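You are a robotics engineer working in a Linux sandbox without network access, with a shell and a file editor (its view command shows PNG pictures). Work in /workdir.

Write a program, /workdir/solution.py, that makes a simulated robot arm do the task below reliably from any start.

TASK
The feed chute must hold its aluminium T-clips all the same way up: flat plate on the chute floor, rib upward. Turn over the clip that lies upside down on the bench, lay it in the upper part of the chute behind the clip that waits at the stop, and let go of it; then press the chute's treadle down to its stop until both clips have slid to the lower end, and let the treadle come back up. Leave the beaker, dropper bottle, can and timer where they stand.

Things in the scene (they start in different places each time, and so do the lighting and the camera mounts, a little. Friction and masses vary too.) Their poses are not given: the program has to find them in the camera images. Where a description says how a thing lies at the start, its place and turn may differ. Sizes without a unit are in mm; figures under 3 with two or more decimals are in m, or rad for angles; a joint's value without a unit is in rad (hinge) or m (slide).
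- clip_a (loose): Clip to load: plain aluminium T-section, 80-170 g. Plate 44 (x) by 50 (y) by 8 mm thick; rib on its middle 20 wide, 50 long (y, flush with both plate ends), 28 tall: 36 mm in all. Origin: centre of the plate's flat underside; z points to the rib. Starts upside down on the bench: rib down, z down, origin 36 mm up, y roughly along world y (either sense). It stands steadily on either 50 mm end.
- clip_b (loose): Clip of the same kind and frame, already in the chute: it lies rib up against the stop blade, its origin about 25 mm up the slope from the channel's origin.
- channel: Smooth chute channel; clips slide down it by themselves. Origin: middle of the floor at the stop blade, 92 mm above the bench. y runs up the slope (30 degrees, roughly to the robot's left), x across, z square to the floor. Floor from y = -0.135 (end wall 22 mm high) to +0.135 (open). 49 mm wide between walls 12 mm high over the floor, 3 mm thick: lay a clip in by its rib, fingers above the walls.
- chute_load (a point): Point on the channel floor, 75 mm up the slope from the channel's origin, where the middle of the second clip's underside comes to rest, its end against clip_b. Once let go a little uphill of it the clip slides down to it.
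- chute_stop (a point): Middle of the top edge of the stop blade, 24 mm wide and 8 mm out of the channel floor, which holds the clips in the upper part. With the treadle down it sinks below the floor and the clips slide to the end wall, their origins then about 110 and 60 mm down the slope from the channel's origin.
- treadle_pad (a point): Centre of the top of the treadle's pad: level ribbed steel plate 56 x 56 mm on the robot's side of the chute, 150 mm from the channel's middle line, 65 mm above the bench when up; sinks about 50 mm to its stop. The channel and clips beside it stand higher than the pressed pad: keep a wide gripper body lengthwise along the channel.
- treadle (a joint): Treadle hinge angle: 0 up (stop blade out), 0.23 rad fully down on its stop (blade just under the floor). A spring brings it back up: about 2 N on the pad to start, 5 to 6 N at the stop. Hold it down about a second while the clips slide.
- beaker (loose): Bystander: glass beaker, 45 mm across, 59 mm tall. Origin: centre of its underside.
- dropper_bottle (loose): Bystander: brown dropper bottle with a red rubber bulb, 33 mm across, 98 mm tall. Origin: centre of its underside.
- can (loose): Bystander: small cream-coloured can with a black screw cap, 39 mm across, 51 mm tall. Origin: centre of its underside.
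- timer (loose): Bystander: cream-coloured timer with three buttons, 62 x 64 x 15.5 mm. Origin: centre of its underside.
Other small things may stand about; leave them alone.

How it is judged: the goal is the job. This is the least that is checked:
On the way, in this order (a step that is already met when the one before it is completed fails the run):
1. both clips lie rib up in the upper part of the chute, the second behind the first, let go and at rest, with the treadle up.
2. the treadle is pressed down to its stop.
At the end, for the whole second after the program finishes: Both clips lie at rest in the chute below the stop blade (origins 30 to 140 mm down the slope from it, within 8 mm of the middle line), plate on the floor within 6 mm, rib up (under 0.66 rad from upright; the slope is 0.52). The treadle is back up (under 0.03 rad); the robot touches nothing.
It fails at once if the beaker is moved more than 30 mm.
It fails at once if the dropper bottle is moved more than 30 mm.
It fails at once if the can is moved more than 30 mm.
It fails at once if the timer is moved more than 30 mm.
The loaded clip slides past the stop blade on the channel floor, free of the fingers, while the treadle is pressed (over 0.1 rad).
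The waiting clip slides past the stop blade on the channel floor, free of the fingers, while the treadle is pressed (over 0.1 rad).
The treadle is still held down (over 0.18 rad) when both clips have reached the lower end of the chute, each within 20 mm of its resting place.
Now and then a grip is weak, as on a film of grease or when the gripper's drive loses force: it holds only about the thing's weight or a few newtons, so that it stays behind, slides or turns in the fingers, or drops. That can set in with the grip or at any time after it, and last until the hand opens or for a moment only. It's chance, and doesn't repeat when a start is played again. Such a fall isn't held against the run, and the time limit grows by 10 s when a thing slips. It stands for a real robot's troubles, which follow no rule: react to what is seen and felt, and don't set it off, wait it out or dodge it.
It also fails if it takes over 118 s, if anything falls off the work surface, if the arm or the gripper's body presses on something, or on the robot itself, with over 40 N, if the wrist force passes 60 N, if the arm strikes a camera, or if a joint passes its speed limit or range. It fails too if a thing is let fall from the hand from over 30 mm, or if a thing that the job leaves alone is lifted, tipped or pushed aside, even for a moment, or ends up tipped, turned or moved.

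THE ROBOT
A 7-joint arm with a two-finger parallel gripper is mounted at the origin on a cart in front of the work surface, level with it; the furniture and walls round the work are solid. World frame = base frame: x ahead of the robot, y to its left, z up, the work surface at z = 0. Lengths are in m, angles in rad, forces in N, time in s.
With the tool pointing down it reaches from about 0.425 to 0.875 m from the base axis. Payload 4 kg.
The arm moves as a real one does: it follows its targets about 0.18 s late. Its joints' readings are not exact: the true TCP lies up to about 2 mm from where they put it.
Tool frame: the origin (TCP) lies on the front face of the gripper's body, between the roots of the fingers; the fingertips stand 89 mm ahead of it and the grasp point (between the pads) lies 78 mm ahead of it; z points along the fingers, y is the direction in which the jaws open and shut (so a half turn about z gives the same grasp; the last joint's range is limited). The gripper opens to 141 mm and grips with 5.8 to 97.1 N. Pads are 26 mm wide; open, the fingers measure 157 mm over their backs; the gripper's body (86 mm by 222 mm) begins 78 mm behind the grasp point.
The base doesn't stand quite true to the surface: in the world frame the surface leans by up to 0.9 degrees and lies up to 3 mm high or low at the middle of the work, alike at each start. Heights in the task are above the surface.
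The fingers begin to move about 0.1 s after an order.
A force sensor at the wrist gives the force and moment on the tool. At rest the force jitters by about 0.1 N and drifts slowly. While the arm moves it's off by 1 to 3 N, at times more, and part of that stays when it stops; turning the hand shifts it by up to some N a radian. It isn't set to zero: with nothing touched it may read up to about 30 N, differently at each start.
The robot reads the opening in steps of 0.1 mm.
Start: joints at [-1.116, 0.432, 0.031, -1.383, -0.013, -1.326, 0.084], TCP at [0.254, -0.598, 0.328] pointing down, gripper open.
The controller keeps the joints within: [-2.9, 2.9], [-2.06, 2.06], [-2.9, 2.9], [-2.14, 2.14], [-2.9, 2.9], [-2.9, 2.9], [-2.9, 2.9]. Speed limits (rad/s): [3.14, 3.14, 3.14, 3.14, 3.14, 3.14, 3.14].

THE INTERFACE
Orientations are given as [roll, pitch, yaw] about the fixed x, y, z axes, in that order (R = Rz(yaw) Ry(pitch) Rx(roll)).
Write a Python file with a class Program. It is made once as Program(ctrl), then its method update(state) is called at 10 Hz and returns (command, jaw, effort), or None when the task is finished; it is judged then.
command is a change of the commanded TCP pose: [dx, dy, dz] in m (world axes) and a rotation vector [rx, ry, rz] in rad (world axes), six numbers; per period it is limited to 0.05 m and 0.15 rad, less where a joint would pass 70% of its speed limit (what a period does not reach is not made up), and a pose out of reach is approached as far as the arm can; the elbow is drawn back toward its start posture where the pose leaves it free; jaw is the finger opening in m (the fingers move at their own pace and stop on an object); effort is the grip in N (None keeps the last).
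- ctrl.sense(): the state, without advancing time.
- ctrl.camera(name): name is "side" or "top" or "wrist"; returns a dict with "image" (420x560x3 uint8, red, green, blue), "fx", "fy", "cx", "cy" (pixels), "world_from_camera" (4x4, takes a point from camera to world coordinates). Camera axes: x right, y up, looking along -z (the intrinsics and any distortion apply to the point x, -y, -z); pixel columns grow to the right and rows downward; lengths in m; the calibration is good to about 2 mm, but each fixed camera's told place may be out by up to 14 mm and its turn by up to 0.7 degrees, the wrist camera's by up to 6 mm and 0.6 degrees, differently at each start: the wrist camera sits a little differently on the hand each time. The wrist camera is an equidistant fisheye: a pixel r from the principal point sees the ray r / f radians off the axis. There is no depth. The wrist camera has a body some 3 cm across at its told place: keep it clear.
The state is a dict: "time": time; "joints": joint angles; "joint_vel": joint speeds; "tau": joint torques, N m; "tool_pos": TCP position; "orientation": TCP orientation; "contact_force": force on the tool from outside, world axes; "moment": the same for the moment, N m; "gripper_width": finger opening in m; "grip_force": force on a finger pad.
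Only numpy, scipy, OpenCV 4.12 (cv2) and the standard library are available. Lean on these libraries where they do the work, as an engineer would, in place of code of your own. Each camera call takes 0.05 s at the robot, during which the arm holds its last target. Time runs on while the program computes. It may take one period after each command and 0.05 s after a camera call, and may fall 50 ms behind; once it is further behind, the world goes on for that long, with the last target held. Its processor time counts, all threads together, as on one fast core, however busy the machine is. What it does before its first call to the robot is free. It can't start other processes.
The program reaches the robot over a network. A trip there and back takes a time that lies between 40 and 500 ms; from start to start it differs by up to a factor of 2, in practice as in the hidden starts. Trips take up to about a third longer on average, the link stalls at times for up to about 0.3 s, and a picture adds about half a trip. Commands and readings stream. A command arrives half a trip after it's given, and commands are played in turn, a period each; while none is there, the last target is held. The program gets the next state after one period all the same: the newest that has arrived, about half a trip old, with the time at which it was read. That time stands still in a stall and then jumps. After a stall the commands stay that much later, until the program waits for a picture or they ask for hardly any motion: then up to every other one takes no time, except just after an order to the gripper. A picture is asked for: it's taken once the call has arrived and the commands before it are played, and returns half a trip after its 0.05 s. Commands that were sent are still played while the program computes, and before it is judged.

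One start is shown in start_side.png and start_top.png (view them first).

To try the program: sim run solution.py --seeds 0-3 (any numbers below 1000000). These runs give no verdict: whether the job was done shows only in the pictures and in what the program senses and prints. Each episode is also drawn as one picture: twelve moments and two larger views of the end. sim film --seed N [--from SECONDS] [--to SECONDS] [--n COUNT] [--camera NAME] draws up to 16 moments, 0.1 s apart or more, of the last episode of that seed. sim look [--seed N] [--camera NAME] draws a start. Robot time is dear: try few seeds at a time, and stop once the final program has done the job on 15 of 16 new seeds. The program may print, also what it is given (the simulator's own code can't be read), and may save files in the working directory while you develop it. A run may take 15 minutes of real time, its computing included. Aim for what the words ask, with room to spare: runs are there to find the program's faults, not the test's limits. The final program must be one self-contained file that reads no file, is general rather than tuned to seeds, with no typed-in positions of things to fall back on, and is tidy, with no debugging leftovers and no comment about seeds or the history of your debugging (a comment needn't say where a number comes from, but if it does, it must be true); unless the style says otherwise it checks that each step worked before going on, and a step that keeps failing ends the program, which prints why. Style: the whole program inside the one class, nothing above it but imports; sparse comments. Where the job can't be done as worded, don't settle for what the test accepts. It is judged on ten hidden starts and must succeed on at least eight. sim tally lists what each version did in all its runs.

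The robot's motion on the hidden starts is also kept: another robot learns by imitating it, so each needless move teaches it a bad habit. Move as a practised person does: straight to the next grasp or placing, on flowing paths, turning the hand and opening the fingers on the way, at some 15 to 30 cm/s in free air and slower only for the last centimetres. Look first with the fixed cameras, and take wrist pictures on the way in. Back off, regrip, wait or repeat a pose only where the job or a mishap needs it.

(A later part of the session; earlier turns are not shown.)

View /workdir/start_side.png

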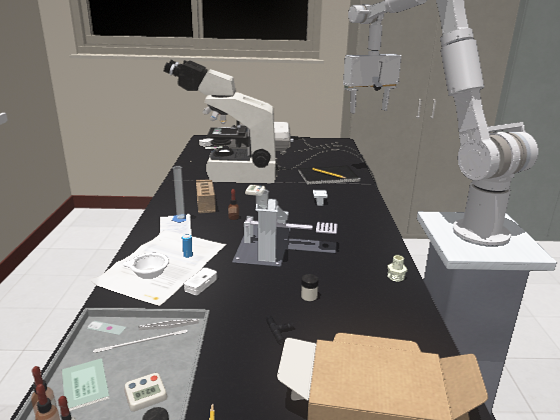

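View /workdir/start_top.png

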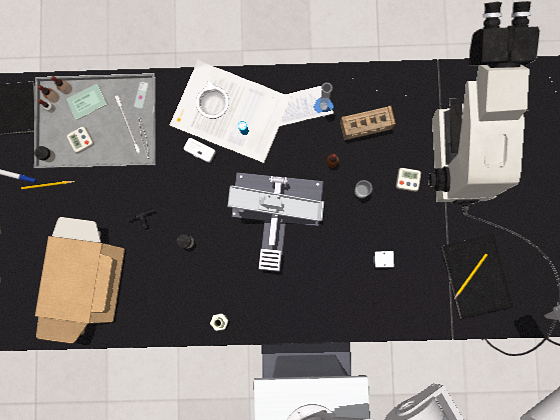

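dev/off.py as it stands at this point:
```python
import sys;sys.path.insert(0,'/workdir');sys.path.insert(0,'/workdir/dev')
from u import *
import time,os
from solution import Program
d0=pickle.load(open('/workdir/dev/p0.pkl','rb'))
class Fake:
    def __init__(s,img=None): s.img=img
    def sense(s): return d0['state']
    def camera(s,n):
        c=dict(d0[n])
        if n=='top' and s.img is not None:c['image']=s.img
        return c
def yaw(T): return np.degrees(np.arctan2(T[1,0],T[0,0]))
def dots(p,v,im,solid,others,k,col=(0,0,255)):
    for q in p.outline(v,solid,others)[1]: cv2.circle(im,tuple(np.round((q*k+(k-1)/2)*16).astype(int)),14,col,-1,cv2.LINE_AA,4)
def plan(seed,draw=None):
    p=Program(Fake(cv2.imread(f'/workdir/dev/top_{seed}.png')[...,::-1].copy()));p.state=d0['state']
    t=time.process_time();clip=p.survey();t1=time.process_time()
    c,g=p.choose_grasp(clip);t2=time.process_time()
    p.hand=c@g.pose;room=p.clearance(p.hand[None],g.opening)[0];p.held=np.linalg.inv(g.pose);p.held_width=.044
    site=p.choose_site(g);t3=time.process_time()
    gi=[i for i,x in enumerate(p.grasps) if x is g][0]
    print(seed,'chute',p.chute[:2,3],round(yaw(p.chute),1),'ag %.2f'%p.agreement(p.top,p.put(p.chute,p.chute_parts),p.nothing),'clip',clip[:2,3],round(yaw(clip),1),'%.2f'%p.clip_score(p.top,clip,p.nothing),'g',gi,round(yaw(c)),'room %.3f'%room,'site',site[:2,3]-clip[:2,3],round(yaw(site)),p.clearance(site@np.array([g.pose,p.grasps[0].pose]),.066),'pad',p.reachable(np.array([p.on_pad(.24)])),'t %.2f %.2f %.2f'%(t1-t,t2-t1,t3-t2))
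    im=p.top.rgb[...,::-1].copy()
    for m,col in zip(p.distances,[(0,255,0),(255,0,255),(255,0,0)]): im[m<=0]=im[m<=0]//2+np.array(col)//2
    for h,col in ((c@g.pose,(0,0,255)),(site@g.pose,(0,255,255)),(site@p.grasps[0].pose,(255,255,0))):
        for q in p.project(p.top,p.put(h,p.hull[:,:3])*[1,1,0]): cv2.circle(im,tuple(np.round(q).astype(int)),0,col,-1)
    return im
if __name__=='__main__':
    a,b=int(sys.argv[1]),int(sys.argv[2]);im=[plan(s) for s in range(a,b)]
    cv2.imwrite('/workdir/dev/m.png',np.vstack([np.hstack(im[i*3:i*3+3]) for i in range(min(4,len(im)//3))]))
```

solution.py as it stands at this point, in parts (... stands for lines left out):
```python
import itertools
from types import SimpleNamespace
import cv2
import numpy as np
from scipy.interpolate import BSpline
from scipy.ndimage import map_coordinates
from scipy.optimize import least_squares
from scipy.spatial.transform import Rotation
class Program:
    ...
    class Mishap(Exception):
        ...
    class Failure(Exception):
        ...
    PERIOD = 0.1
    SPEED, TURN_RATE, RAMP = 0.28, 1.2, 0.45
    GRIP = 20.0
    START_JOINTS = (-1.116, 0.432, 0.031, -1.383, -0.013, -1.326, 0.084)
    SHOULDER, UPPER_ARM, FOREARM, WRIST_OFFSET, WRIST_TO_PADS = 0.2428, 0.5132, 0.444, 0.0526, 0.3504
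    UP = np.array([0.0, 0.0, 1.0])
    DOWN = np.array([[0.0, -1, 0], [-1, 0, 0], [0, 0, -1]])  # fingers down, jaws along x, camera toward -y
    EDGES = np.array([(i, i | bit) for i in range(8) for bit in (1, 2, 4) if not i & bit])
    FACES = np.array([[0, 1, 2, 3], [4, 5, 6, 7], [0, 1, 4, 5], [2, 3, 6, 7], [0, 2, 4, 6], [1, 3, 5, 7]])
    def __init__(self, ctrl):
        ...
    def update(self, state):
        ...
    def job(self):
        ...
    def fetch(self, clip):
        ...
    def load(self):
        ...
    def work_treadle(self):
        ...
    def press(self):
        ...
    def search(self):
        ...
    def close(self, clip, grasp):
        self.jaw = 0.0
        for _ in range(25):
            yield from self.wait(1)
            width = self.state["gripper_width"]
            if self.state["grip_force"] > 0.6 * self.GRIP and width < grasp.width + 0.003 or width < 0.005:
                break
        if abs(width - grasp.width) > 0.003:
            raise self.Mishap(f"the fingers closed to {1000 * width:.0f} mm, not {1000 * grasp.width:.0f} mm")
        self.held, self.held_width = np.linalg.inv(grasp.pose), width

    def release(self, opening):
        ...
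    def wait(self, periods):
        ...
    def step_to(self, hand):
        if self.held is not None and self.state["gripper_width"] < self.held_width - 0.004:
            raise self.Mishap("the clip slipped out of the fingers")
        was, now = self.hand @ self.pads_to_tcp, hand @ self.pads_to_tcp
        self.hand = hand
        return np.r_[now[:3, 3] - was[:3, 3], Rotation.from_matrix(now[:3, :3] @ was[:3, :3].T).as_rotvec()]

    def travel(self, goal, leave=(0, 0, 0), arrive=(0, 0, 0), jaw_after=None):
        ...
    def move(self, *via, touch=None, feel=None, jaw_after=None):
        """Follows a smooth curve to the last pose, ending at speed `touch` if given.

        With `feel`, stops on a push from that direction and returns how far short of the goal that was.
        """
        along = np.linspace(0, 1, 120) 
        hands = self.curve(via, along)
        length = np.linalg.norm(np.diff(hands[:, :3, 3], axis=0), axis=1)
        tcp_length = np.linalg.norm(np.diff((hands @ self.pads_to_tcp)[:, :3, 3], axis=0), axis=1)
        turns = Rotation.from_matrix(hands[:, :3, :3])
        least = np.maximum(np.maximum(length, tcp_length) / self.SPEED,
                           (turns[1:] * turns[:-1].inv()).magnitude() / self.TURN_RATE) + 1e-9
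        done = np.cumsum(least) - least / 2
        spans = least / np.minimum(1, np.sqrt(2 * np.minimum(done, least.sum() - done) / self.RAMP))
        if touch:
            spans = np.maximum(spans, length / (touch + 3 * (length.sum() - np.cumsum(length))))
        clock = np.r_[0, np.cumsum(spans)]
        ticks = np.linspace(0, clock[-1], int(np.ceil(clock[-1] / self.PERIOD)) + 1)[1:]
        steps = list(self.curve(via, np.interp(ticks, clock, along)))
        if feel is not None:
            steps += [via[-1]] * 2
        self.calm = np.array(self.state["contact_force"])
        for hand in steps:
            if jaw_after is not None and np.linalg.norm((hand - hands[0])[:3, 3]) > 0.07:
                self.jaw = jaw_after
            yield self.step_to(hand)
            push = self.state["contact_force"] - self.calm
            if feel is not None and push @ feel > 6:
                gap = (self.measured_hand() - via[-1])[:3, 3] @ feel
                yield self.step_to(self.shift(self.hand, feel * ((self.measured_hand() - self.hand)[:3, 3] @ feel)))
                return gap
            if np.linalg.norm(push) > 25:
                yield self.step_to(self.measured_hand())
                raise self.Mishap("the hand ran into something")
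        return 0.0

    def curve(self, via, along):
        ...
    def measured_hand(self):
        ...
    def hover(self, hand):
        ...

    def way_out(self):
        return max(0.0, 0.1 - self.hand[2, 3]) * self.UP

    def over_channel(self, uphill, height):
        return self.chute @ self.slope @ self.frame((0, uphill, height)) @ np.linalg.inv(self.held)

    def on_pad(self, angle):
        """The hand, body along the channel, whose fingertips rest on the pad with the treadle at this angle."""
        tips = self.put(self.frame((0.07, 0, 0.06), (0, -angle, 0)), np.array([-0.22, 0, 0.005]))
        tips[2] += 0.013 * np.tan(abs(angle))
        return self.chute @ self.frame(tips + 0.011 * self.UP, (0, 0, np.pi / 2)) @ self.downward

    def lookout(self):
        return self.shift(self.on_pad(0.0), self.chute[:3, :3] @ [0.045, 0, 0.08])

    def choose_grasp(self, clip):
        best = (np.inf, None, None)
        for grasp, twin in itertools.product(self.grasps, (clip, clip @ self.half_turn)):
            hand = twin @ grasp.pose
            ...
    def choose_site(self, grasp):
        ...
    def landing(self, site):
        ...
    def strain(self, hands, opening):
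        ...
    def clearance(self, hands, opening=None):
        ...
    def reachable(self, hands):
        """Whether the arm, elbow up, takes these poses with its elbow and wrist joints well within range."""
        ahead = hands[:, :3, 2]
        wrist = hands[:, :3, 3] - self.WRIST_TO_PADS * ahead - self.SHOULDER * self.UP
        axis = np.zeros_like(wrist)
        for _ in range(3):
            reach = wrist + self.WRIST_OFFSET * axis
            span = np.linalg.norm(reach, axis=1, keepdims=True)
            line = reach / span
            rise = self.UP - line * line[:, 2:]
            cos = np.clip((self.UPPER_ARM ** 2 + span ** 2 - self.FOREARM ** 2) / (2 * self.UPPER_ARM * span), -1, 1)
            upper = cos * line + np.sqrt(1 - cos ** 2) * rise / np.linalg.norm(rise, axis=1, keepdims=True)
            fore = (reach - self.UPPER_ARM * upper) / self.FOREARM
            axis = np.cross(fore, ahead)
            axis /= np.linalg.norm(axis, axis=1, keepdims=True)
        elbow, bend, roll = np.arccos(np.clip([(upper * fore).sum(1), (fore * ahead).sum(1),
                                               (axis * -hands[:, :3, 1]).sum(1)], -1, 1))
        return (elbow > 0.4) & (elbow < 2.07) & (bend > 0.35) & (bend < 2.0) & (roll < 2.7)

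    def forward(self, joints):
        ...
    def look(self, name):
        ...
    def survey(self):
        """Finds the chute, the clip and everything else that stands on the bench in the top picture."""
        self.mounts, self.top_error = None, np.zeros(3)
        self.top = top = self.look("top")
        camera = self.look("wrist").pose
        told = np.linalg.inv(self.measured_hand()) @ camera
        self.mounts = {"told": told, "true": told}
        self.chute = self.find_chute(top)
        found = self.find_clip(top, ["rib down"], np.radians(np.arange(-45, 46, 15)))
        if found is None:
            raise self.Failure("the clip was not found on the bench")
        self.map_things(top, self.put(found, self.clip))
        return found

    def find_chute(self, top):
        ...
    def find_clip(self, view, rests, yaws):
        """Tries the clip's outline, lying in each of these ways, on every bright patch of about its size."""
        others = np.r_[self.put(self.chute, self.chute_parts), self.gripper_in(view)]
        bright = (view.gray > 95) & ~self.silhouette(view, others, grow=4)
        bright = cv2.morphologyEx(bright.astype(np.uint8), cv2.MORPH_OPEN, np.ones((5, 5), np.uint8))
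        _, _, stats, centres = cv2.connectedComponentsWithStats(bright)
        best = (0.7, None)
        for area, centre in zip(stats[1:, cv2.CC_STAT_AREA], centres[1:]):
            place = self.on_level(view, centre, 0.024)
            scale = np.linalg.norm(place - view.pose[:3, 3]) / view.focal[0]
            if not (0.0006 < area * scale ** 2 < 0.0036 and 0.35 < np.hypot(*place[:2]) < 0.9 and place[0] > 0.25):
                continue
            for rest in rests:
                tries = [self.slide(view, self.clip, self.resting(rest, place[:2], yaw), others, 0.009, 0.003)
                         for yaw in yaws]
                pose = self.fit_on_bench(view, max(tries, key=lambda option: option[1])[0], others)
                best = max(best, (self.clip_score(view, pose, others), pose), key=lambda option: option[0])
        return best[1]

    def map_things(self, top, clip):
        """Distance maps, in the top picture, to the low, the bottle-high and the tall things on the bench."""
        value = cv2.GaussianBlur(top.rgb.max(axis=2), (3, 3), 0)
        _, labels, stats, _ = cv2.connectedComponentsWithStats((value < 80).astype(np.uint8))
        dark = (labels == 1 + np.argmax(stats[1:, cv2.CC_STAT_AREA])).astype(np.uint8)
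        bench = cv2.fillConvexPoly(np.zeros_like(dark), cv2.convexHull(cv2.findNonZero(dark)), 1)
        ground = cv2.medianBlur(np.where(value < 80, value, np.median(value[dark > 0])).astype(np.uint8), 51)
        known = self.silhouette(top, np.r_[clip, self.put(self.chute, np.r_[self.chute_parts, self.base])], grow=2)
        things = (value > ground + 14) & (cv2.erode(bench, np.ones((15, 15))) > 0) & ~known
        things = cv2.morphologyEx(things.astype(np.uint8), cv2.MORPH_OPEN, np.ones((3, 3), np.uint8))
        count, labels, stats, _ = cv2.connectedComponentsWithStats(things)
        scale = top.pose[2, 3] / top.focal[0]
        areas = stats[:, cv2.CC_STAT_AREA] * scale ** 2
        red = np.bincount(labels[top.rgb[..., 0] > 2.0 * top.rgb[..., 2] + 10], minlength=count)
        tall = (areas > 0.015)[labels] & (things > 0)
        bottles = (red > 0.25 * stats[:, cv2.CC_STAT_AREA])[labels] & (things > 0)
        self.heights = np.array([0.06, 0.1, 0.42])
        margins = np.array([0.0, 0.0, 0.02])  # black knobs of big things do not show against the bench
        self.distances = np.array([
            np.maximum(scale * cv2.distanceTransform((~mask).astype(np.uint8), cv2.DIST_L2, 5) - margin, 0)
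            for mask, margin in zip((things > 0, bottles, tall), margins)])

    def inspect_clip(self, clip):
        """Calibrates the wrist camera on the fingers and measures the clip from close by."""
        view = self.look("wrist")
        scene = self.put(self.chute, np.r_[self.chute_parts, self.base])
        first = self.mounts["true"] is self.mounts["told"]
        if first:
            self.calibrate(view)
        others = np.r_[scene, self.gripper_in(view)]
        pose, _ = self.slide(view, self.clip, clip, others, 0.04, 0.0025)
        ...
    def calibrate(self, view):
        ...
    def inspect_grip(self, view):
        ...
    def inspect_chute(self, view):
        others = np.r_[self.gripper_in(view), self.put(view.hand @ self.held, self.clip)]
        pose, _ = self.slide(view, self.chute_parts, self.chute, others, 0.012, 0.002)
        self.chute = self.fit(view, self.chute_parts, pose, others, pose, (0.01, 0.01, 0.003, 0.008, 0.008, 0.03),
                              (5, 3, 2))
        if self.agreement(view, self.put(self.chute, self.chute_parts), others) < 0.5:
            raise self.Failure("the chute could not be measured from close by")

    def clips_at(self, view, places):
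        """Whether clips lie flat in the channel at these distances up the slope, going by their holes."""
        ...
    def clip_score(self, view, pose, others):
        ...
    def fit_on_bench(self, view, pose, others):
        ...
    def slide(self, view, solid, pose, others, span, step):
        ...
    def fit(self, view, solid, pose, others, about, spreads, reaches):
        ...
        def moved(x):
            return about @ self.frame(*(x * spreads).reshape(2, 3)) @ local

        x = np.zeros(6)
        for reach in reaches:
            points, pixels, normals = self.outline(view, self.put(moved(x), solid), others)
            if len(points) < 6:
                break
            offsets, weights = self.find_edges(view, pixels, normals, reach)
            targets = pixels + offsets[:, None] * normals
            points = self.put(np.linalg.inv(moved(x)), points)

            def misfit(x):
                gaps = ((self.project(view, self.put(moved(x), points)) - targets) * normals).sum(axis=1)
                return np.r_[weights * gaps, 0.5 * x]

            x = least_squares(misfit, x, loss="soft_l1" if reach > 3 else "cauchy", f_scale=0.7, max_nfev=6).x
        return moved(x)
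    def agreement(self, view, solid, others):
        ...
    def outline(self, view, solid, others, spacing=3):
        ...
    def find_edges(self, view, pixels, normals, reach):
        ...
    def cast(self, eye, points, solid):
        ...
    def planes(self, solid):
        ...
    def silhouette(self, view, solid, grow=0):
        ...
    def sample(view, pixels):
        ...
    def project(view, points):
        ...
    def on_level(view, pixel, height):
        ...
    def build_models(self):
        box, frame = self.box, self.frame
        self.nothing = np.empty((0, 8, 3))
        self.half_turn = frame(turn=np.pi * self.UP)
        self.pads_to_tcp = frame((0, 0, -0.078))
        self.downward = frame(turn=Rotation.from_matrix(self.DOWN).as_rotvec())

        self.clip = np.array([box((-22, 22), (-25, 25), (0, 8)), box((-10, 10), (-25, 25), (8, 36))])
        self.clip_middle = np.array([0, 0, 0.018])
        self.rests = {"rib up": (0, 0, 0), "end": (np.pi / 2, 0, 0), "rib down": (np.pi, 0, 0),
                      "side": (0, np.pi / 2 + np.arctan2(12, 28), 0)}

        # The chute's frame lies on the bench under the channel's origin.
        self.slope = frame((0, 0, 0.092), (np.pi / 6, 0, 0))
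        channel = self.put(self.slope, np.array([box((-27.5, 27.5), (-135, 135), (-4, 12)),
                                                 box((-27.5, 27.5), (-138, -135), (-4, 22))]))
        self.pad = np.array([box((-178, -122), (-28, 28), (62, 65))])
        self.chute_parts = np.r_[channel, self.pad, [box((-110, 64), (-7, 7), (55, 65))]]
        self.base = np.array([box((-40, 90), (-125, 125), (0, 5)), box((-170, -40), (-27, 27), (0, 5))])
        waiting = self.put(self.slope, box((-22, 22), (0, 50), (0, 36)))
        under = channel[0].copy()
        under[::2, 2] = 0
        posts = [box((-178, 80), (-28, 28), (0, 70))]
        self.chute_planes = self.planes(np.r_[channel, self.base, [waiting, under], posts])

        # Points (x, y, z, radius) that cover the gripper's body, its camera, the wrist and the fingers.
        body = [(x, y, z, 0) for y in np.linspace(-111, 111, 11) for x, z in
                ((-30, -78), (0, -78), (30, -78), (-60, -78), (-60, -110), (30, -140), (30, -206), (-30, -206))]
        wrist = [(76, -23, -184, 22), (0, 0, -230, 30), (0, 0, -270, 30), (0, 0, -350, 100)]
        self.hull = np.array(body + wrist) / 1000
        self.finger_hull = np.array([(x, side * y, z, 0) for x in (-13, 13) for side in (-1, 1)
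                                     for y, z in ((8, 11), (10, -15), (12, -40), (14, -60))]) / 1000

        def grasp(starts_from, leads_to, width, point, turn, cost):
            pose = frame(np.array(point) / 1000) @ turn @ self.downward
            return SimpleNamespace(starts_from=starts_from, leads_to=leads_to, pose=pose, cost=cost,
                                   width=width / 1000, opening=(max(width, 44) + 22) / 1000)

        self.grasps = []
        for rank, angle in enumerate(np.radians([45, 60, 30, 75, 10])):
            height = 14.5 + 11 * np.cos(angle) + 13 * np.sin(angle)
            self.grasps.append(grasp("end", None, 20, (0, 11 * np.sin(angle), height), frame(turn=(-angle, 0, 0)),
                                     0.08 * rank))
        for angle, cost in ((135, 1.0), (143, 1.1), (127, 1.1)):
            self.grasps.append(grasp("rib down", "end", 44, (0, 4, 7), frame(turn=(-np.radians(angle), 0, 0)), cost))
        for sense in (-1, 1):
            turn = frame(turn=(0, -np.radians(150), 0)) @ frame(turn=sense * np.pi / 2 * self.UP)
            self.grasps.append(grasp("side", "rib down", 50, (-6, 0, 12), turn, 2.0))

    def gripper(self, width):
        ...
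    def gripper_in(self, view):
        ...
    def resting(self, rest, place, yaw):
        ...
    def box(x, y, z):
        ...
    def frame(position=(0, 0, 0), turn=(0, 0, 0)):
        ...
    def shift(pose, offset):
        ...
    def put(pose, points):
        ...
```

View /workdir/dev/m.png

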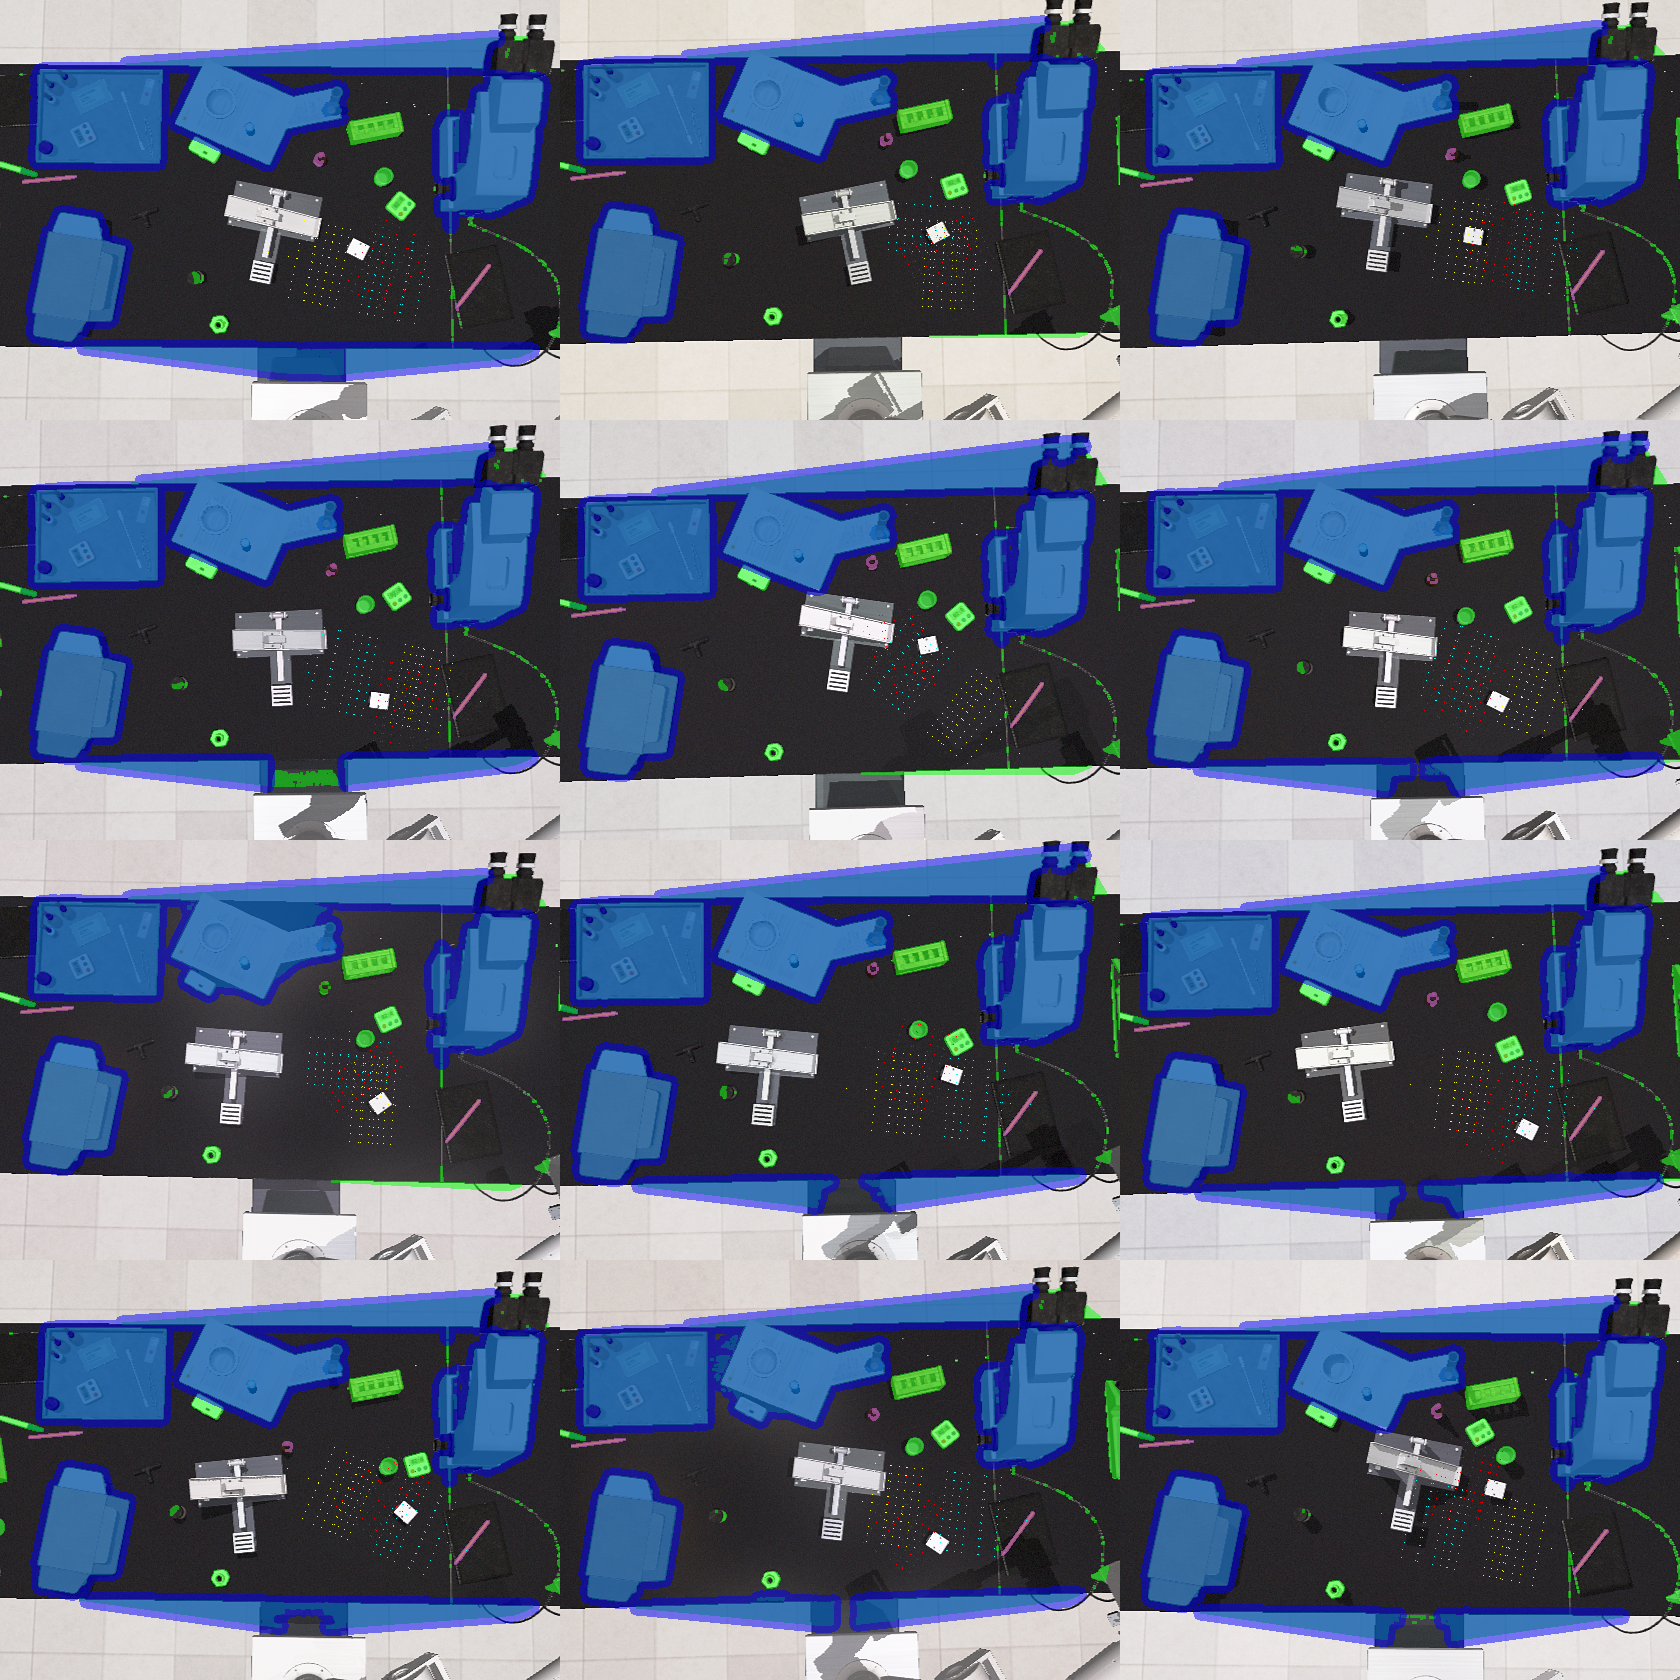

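```bash
cd /workdir; cat > dev/ed.py <<'E'
import re
def sub(a,b,fn='/workdir/solution.py'):
    s=open(fn).read();assert s.count(a)==1,(s.count(a),a);open(fn,'w').write(s.replace(a,b))
def method(name,new,fn='/workdir/solution.py'):
    s=open(fn).read();m=re.search(r'    def '+name+r'\(.*?\n(?=\n    (def |# ---|@)|\Z)',s,re.S);assert m,name
    open(fn,'w').write(s[:m.start()]+new.strip('\n')+'\n'+s[m.end():])
E
cat > dev/e1.py <<'E'
from ed import *
method('map_things','''
    def map_things(self, top, clip):
        """Distance maps, in the top picture, to the flat, low, bottle-high and tall things on the bench."""
        def morph(mask, *steps):
            for operation, rows, columns in steps:
                mask = cv2.morphologyEx(mask.astype(np.uint8), operation, np.ones((rows, columns), np.uint8))
            return mask > 0

        opening, closing = cv2.MORPH_OPEN, cv2.MORPH_CLOSE
        value = cv2.GaussianBlur(top.rgb.max(axis=2), (0, 0), 0.6)
        dark = value < 80
        bench = morph(dark, (opening, 7, 7), (closing, 1, 201), (opening, 1, 301), (cv2.MORPH_ERODE, 15, 1))
        ground = cv2.medianBlur(np.where(dark, value, np.median(value[dark])).astype(np.uint8), 41)
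        known = self.silhouette(top, np.r_[clip, self.put(self.chute, np.r_[self.chute_parts, self.base])], grow=2)
        things = morph((value > ground + 12) & bench & ~known, (closing, 3, 3), (opening, 2, 2))
        solid = morph(things, (opening, 5, 5))
        count, labels, stats, _ = cv2.connectedComponentsWithStats(solid.astype(np.uint8))
        scale, pixels = top.pose[2, 3] / top.focal[0], stats[:, cv2.CC_STAT_AREA]
        red = np.bincount(labels[top.rgb[..., 0] > 1.5 * top.rgb[..., 2] + 10], minlength=count) > 0.25 * pixels
        tall = (pixels * scale ** 2 > 0.015)[labels] & solid
        # The black knobs of big things do not show against the bench, hence their wider rim.
        masks = (things, solid | morph(tall, (cv2.MORPH_DILATE, 17, 17)), red[labels] & solid, tall)
        self.heights = np.array([0.02, 0.06, 0.1, 0.42])
        self.distances = scale * np.array([cv2.distanceTransform((~mask).astype(np.uint8), cv2.DIST_L2, 5)
                                           for mask in masks])
''')
sub('''        body = [(x, y, z, 0) for y in np.linspace(-111, 111, 11) for x, z in
                ((-30, -78), (0, -78), (30, -78), (-60, -78), (-60, -110), (30, -140), (30, -206), (-30, -206))]
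        wrist = [(76, -23, -184, 22), (0, 0, -230, 30), (0, 0, -270, 30), (0, 0, -350, 100)]''',
'''        body = [(x, y, z, 0) for y in np.linspace(-111, 111, 11) for x, z in
                ((-60 + 0.28 * abs(y), -78 - 0.13 * abs(y)), (-18, -78), (18, -78), (28, -93), (28, -150),
                 (28, -206), (-28, -206))]
        wrist = [(76, -23, -184, 22), (-60, 0, -110, 0), (0, 0, -230, 30), (0, 0, -270, 30), (0, 0, -350, 70)]''')
E
cd dev; python3 e1.py; cd ..; export OMP_NUM_THREADS=1; python3 dev/off.py 0 12; python3 -c "
import sys;sys.path.insert(0,'dev')
import off,cProfile,pstats
cProfile.run('off.plan(2)','/tmp/prof');pstats.Stats('/tmp/prof').sort_stats('cumtime').print_stats(32)" | tail -36 | cut -c1-150
```

View /workdir/dev/m.png

```text
0 chute [0.6122 0.1036] -11.9 ag 0.96 clip [ 0.5258 -0.1305] -26.8 1.00 g 5 -27 room 0.020 site [ 0.0063 -0.0175] -27 [0.0298 0.0301] pad [ True] t 0.37 0.01 0.03
1 chute [0.6096 0.0615] 11.3 ag 0.97 clip [ 0.5723 -0.186 ] 26.5 0.98 g 9 27 room 0.062 site [-0.0054  0.0273] 71 [0.0286 0.    ] pad [False] t 0.38 0.01 0.11
2 chute [0.6433 0.1261] -8.0 ag 0.92 clip [ 0.5623 -0.1183] -10.1 1.00 g 6 -10 room 0.028 site [-0.0282 -0.0461] -8 [0.037  0.0326] pad [ True] t 0.44 0.01 0.08
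3 chute [0.6039 0.0865] 2.5 ag 0.91 clip [ 0.4389 -0.188 ] -8.2 0.94 g 5 -8 room 0.064 site [0.0077 0.012 ] -28 [0.0597 0.0679] pad [False] t 0.30 0.00 0.01
4 chute [0.6451 0.067 ] -8.5 ag 0.96 clip [ 0.5927 -0.1591] 11.8 0.94 g 6 -168 room 0.032 site [-0.0836 -0.0396] -24 [0.0317 0.0398] pad [ True] t 0.37 0.00 0.28
5 chute [0.5987 0.1116] -4.4 ag 0.90 clip [ 0.4367 -0.1839] -26.1 0.91 g 5 -26 room 0.026 site [0.0342 0.0434] -19 [0.0413 0.0387] pad [False] t 0.41 0.00 0.01
6 chute [0.6087 0.2075] -4.3 ag 0.94 clip [ 0.4874 -0.1912] 34.3 0.93 g 8 -146 room 0.059 site [0.005  0.0334] 101 [0.0465 0.    ] pad [ True] t 0.35 0.01 0.06
7 chute [0.608  0.2797] -5.4 ag 0.95 clip [ 0.5649 -0.2245] -18.8 0.94 g 5 -19 room 0.011 site [-0.055   0.0431] -20 [0.03   0.0475] pad [ True] t 0.31 0.00 0.04
8 chute [0.6175 0.2313] 7.5 ag 0.95 clip [ 0.4151 -0.2642] -26.5 0.91 g 5 -26 room 0.054 site [0.0092 0.0107] -38 [0.0544 0.0508] pad [ True] t 0.37 0.00 0.01
9 chute [0.5857 0.1969] 5.0 ag 0.95 clip [ 0.5168 -0.262 ] -42.0 0.92 g 5 -42 room 0.028 site [-0.0296  0.0748] -10 [0.0545 0.0393] pad [ True] t 0.40 0.00 0.02
10 chute [0.6191 0.0883] -6.6 ag 0.85 clip [ 0.433  -0.1822] -33.6 0.90 g 5 -34 room 0.041 site [0.0385 0.0111] -37 [0.0423 0.0362] pad [ True] t 0.36 0.00 0.02
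11 chute [0.6447 0.0465] -11.9 ag 0.90 clip [ 0.5817 -0.1795] -14.8 1.00 g 6 165 room 0.009 site [-0.077  -0.0727] -42 [0.0306 0.0304] pad [ True] t 0.41 0.01 0.49

   ncalls  tottime  percall  cumtime  percall filename:lineno(function)
        1    0.000    0.000    0.704    0.704 {built-in method builtins.exec}
        1    0.000    0.000    0.704    0.704 <string>:1(<module>)
        1    0.010    0.010    0.704    0.704 /workdir/dev/off.py:16(plan)
        1    0.000    0.000    0.538    0.538 /workdir/solution.py:386(survey)
        1    0.001    0.001    0.409    0.409 /workdir/solution.py:420(find_clip)
        9    0.001    0.000    0.308    0.034 /workdir/solution.py:531(fit)
        8    0.000    0.000    0.276    0.034 /workdir/solution.py:511(fit_on_bench)
       95    0.018    0.000    0.143    0.002 /workdir/solution.py:562(outline)
      984    0.010    0.000    0.136    0.000 /workdir/solution.py:547(misfit)
        1    0.003    0.003    0.126    0.126 /workdir/solution.py:291(choose_site)
      168    0.001    0.000    0.122    0.001 /workdir/solution.py:320(strain)
       57    0.005    0.000    0.108    0.002 /workdir/solution.py:518(slide)
      380    0.017    0.000    0.092    0.000 /workdir/solution.py:598(cast)
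        1    0.024    0.024    0.087    0.087 /workdir/solution.py:400(find_chute)
      169    0.025    0.000    0.086    0.001 /workdir/solution.py:344(reachable)
     1047    0.015    0.000    0.076    0.000 /workdir/solution.py:535(moved)
     1263    0.009    0.000    0.073    0.000 /workdir/solution.py:717(frame)
      374    0.013    0.000    0.068    0.000 /workdir/solution.py:608(planes)
     1263    0.055    0.000    0.055    0.000 {Rodrigues}
```

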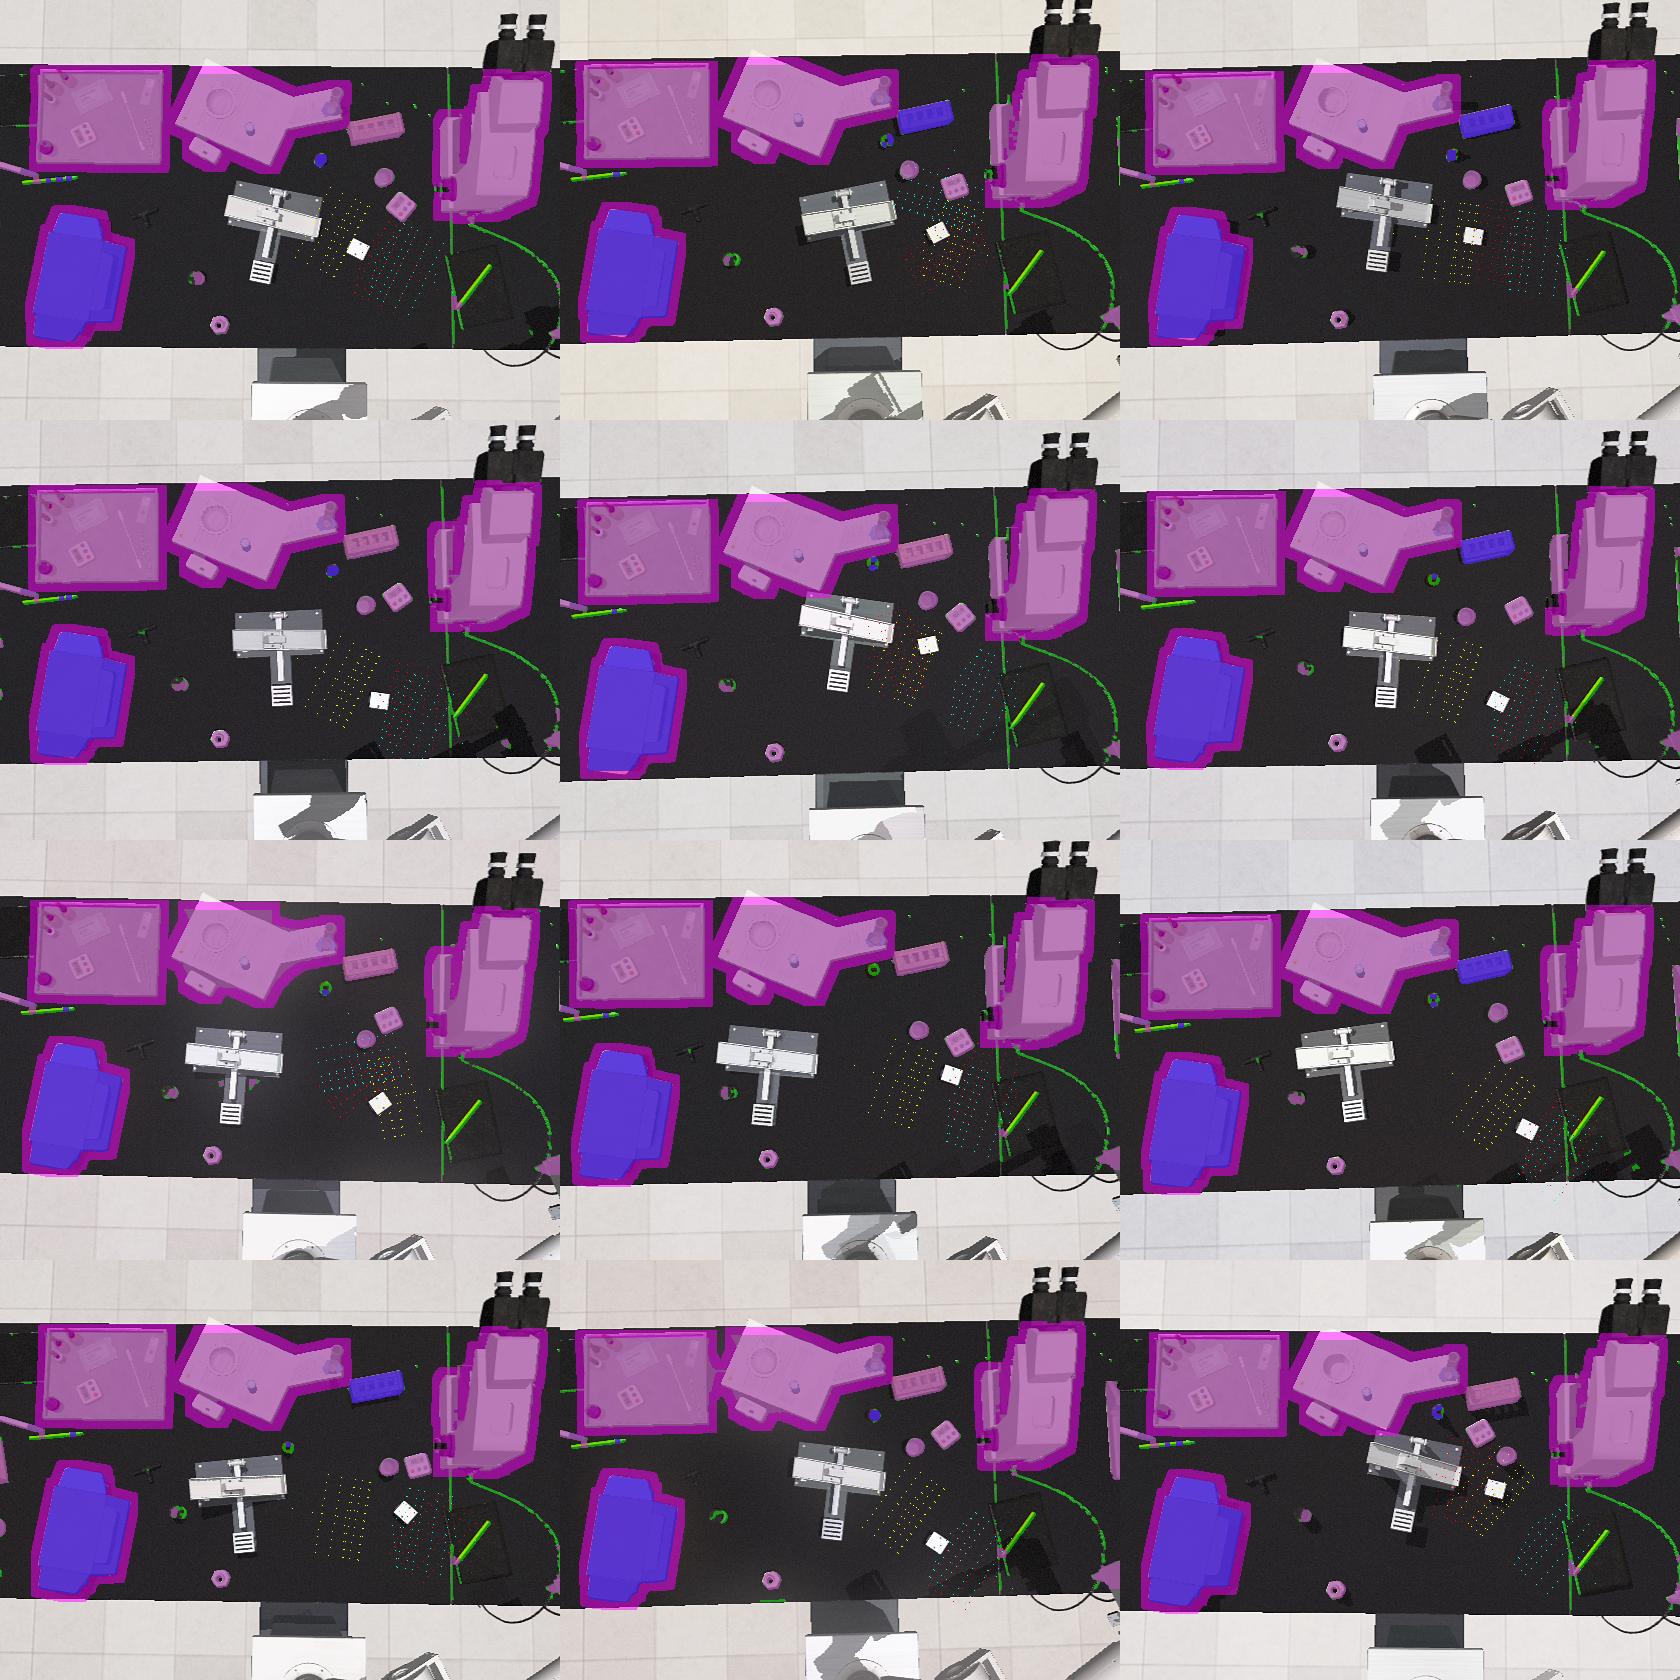

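```bash
cd /workdir; cat > dev/e2.py <<'E'
from ed import *
sub('''        solid = morph(things, (opening, 5, 5))
        count, labels, stats, _ = cv2.connectedComponentsWithStats(solid.astype(np.uint8))
''','''        filled = things.astype(np.uint8)
        for contour in cv2.findContours(filled, cv2.RETR_LIST, cv2.CHAIN_APPROX_SIMPLE)[0]:
            if max(cv2.boundingRect(contour)[2:]) < 24:
                cv2.fillConvexPoly(filled, cv2.convexHull(contour), 1)
        solid = morph(filled, (opening, 5, 5))
        count, labels, stats, _ = cv2.connectedComponentsWithStats(solid.astype(np.uint8))
''')
sub("(bend < 2.0)","(bend < 2.2)")
sub('''        for angle, cost in ((135, 1.0), (143, 1.1), (127, 1.1)):
            self.grasps.append(grasp("rib down", "end", 44, (0, 4, 7), frame(turn=(-np.radians(angle), 0, 0)), cost))''',
'''        for angle, along, cost in ((135, 4, 1.0), (143, 7, 1.1), (127, 4, 1.1), (150, 11, 1.25), (156, 14, 1.4)):
            turn = frame(turn=(-np.radians(angle), 0, 0))
            self.grasps.append(grasp("rib down", "end", 44, (0, along, 7), turn, cost))''')
sub('''            targets = pixels + offsets[:, None] * normals
            points = self.put(np.linalg.inv(moved(x)), points)

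            def misfit(x):
                gaps = ((self.project(view, self.put(moved(x), points)) - targets) * normals).sum(axis=1)
                return np.r_[weights * gaps, 0.5 * x]

            x = least_squares(misfit, x, loss="soft_l1" if reach > 3 else "cauchy", f_scale=0.7, max_nfev=6).x
''','''            points = self.put(np.linalg.inv(moved(x)), points)
            nudged = np.array([self.put(moved(x + 0.01 * axis), points) for axis in np.eye(6)])
            rates = 100 * weights * ((self.project(view, nudged) - pixels) * normals).sum(axis=2)
            rates, gaps = np.r_[rates.T, 0.5 * np.eye(6)], np.r_[weights * offsets, -0.5 * x]
            x += least_squares(lambda change: rates @ change - gaps, np.zeros(6), lambda _: rates.copy(),
                               loss="soft_l1" if reach > 3 else "cauchy", f_scale=0.7, ftol=1e-3, max_nfev=12).x
''')
sub('''                pose = self.fit_on_bench(view, max(tries, key=lambda option: option[1])[0], others)
                best = max(best, (self.clip_score(view, pose, others), pose), key=lambda option: option[0])
''','''                pose, match = max(tries, key=lambda option: option[1])
                if match > 0.2:
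                    pose = self.fit_on_bench(view, pose, others)
                    best = max(best, (self.clip_score(view, pose, others), pose), key=lambda option: option[0])
''')
method('on_pad','''
    def on_pad(self, angle):
        """The hand, body along the channel, whose fingertips rest on the pad with the treadle at this angle."""
        tips = self.put(self.frame((0.07, 0, 0.06), (0, -angle, 0)), np.array([-0.22, 0, 0.005]))
        tips[2] += 0.013 * np.sin(abs(angle + self.pad_lean))
        return (self.chute @ self.frame(tips, (0, self.pad_lean, 0)) @ self.frame(0.011 * self.UP, np.pi / 2 * self.UP)
                @ self.downward)
''')
sub('''        self.map_things(top, self.put(found, self.clip))
''','''        self.map_things(top, self.put(found, self.clip))
        self.pad_lean = 0.0
''')
sub('''            raise self.Failure("the chute could not be measured from close by")
''','''            raise self.Failure("the chute could not be measured from close by")
        while self.pad_lean < 0.25 and not self.reachable(self.on_pad(0.25)[None])[0]:
            self.pad_lean += 0.02
''')
sub("        along = np.linspace(0, 1, 120) \n","        along = np.linspace(0, 1, 120)\n")
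E
cd dev; python3 e2.py; cd ..; export OMP_NUM_THREADS=1; python3 dev/off.py 0 12
cat > dev/tail.py <<'E'


import pickle as _pk, time as _tm, os as _os
_Base = Program
class _Ctrl:
    def __init__(s, c, p): s.c, s.p = c, p
    def sense(s): return s.c.sense()
    def camera(s, n):
        r = s.c.camera(n); p = s.p
        keep = {k: v for k, v in p.__dict__.items() if k in ('chute','held','hand','mounts','bench_z','top_error','last_seen','jaw','held_width','pad_lean')}
        p.rec['pics'].append(dict(name=n, cam=r, state=s.c.sense(), before=_pk.loads(_pk.dumps(keep)), stack=p.stack(), tick=len(p.rec['log'])))
        return r
class Program(_Base):
    def __init__(s, ctrl):
        s.rec = dict(pics=[], log=[]); super().__init__(_Ctrl(ctrl, s))
    def stack(s):
        import sys
        f = sys._getframe(); out = []
        while f:
            if f.f_locals.get('self') is s: out.append(f.f_code.co_name)
            f = f.f_back
        return out[::-1]
    def where(s):
        g = s.script; out = []
        while g is not None and hasattr(g, 'gi_code'):
            out.append(g.gi_code.co_name); g = g.gi_yieldfrom
        return '/'.join(out[1:])
    def update(s, st):
        t = _tm.process_time()
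        try: r = super().update(st)
        except Exception:
            import traceback; print(traceback.format_exc()); r = None
        s.rec['log'].append(dict(st=st, hand=s.hand.copy(), jaw=s.jaw, where=s.where() if r else 'end', cpu=_tm.process_time() - t))
        if r is None:
            s.rec['end'] = {k: v for k, v in s.__dict__.items() if k in ('chute','mounts','bench_z','top_error','pad_lean')}
            n = len([f for f in _os.listdir('dev/rec')])
            _pk.dump(s.rec, open(f'dev/rec/{n:03d}.pkl', 'wb')); print('rec', n)
        return r
E
mkdir -p dev/rec; cat > dev/go.sh <<'E'
#!/bin/bash
# usage: go.sh seeds [extra tail]
cd /workdir; cat solution.py dev/tail.py $2 > dev/run.py; sim run dev/run.py --seeds $1
E
chmod +x dev/go.sh
```

```text
0 chute [0.6122 0.1036] -11.9 ag 0.96 clip [ 0.5258 -0.1305] -26.8 1.00 g 5 -27 room 0.020 site [ 0.0063 -0.0175] -27 [0.0298 0.0301] pad [ True] t 0.24 0.01 0.03
1 chute [0.6096 0.0615] 11.3 ag 0.97 clip [ 0.5723 -0.186 ] 26.5 0.98 g 11 27 room 0.062 site [-0.0054  0.0273] 71 [0.0286 0.    ] pad [False] t 0.26 0.01 0.11
2 chute [0.6433 0.1261] -8.0 ag 0.92 clip [ 0.5623 -0.1183] -10.2 1.00 g 6 -10 room 0.027 site [-0.0287 -0.0491] -8 [0.0411 0.0336] pad [ True] t 0.30 0.01 0.09
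3 chute [0.6039 0.0865] 2.5 ag 0.91 clip [ 0.4389 -0.188 ] -8.2 0.94 g 5 -8 room 0.064 site [0.0077 0.012 ] -28 [0.0597 0.0679] pad [False] t 0.29 0.00 0.01
4 chute [0.6451 0.067 ] -8.6 ag 0.96 clip [ 0.5927 -0.1591] 11.8 0.94 g 6 -168 room 0.033 site [-0.0842 -0.0366] -24 [0.0329 0.0398] pad [ True] t 0.32 0.01 0.31
5 chute [0.5987 0.1116] -4.4 ag 0.90 clip [ 0.4367 -0.1839] -26.1 0.91 g 5 -26 room 0.026 site [0.0342 0.0434] -19 [0.0413 0.0387] pad [False] t 0.22 0.00 0.01
6 chute [0.6087 0.2075] -4.3 ag 0.94 clip [ 0.4874 -0.1912] 34.3 0.93 g 10 -146 room 0.059 site [0.005  0.0334] 101 [0.0465 0.    ] pad [ True] t 0.23 0.01 0.07
7 chute [0.608  0.2797] -5.4 ag 0.95 clip [ 0.5649 -0.2245] -18.8 0.94 g 5 -19 room 0.011 site [-0.055   0.0731] -20 [0.031  0.0429] pad [ True] t 0.23 0.01 0.05
8 chute [0.6175 0.2313] 7.5 ag 0.95 clip [ 0.4151 -0.2642] -26.5 0.91 g 5 -26 room 0.054 site [0.0092 0.0107] -38 [0.0544 0.0508] pad [ True] t 0.23 0.00 0.01
9 chute [0.5857 0.1969] 5.0 ag 0.95 clip [ 0.5168 -0.262 ] -42.0 0.92 g 5 -42 room 0.028 site [-0.0296  0.0748] -10 [0.0541 0.0393] pad [ True] t 0.24 0.00 0.02
10 chute [0.6191 0.0883] -6.6 ag 0.85 clip [ 0.433  -0.1822] -33.6 0.91 g 5 -34 room 0.041 site [0.0385 0.0111] -37 [0.0423 0.0362] pad [ True] t 0.27 0.00 0.02
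11 chute [0.6447 0.0465] -11.9 ag 0.90 clip [ 0.5817 -0.1795] -14.8 1.00 g 8 165 room 0.025 site [-0.1023 -0.0592] 123 [0.0353 0.0397] pad [ True] t 0.25 0.01 0.51
```

```bash
cd /workdir; export OMP_NUM_THREADS=1; cat > dev/t1.py <<'E'
from off import *
import inspect,textwrap
src=textwrap.dedent(inspect.getsource(Program.reachable)).replace('return (elbow > 0.4)','return np.c_[elbow,bend,roll] #');exec(src)
p=Program(Fake());log,pics=pickle.load(open('/workdir/dev/p1.pkl','rb'))
for n,c,st,_,_ in pics[2:]:
    if n=='wrist':p.state=st;print(reachable(p,p.measured_hand()[None]),st['joints'][[3,5,6]])
for seed in (1,6):
    p=Program(Fake(cv2.imread(f'/workdir/dev/top_{seed}.png')[...,::-1].copy()));p.state=d0['state'];clip=p.survey()
    for i in range(5,10):
        for tw in (clip,clip@p.half_turn):
            h=tw@p.grasps[i].pose;hs=np.array([h,p.hover(h)]);print(seed,i,round(yaw(tw)),reachable(p,hs).ravel(),p.clearance(hs,.066))
E
cd dev; python3 t1.py
```

```text
[[1.3779 1.327  0.0811]] [-1.3833 -1.3267  0.0854]
[[1.7983 1.0344 1.4291]] [-1.8099 -1.0339  1.4429]
[[1.7626 1.2092 0.8716]] [-1.7876 -1.168   0.9146]
[[2.0511 1.1573 2.4056]] [-2.0138 -1.0893  2.3354]
[[1.4878 1.3038 1.9968]] [-1.4865 -1.3041  1.9887]
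[[1.3714 1.3958 2.2707]] [-1.3708 -1.3948  2.2651]
[[1.9684 0.9452 0.5688]] [-1.9809 -0.9448  0.5798]
[[1.0355 1.4859 0.8108]] [-1.0769 -1.4842  0.8741]
1 5 27 [1.1257 1.6959 0.5306 1.0313 1.8262 0.5764] [-0.07 -0.07]
1 5 -153 [2.2628 0.7158 0.4746 2.2529 0.7581 0.708 ] [0.0134 0.0602]
1 6 27 [1.228  1.5516 0.5418 1.1601 1.6742 0.5817] [-0.07 -0.07]
1 6 -153 [2.2205 0.591  0.7317 2.1853 0.668  1.0012] [0.0351 0.074 ]
1 7 27 [1.015  1.8415 0.5335 0.888  1.9813 0.5906] [-0.07 -0.07]
1 7 -153 [2.2905 0.8694 0.2885 2.3009 0.89   0.4757] [0.0017 0.0467]
1 8 27 [1.315  1.4242 0.5631 1.2672 1.5408 0.6005] [-0.0587 -0.0587]
1 8 -153 [2.1665 0.5252 1.0353 2.1084 0.639  1.2996] [0.0392 0.0767]
1 9 27 [1.3915 1.312  0.5912 1.3594 1.4241 0.6282] [-0.0361 -0.0303]
1 9 -153 [2.1033 0.5154 1.3418 2.0302 0.6549 1.561 ] [0.042  0.0782]
6 5 34 [1.3266 1.6375 0.3702 1.2378 1.7734 0.4056] [-0.0559 -0.0643]
6 5 -146 [2.5201 0.6936 0.2281 2.5223 0.6662 0.5492] [0.1021 0.1317]
6 6 34 [1.4242 1.4927 0.3844 1.359  1.6229 0.4168] [-0.0389 -0.0445]
6 6 -146 [2.4741 0.5097 0.481  2.4458 0.5378 0.9051] [0.1059 0.13  ]
6 7 34 [1.2232 1.7826 0.3657 1.1074 1.9256 0.4071] [-0.07 -0.07]
6 7 -146 [2.5565 0.9028 0.0473 2.5815 0.8482 0.283 ] [0.096  0.1247]
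6 8 34 [1.5086 1.3638 0.4053 1.4622 1.4897 0.4369] [-0.0208 -0.0208]
6 8 -146 [2.4234 0.3959 0.8255 2.3578 0.4968 1.2995] [0.1038 0.128 ]
6 9 34 [1.5839 1.2496 0.4311 1.5525 1.3723 0.4633] [0.0012 0.0046]
6 9 -146 [2.3571 0.3625 1.2534 2.2648 0.5206 1.6491] [0.1007 0.1252]
```

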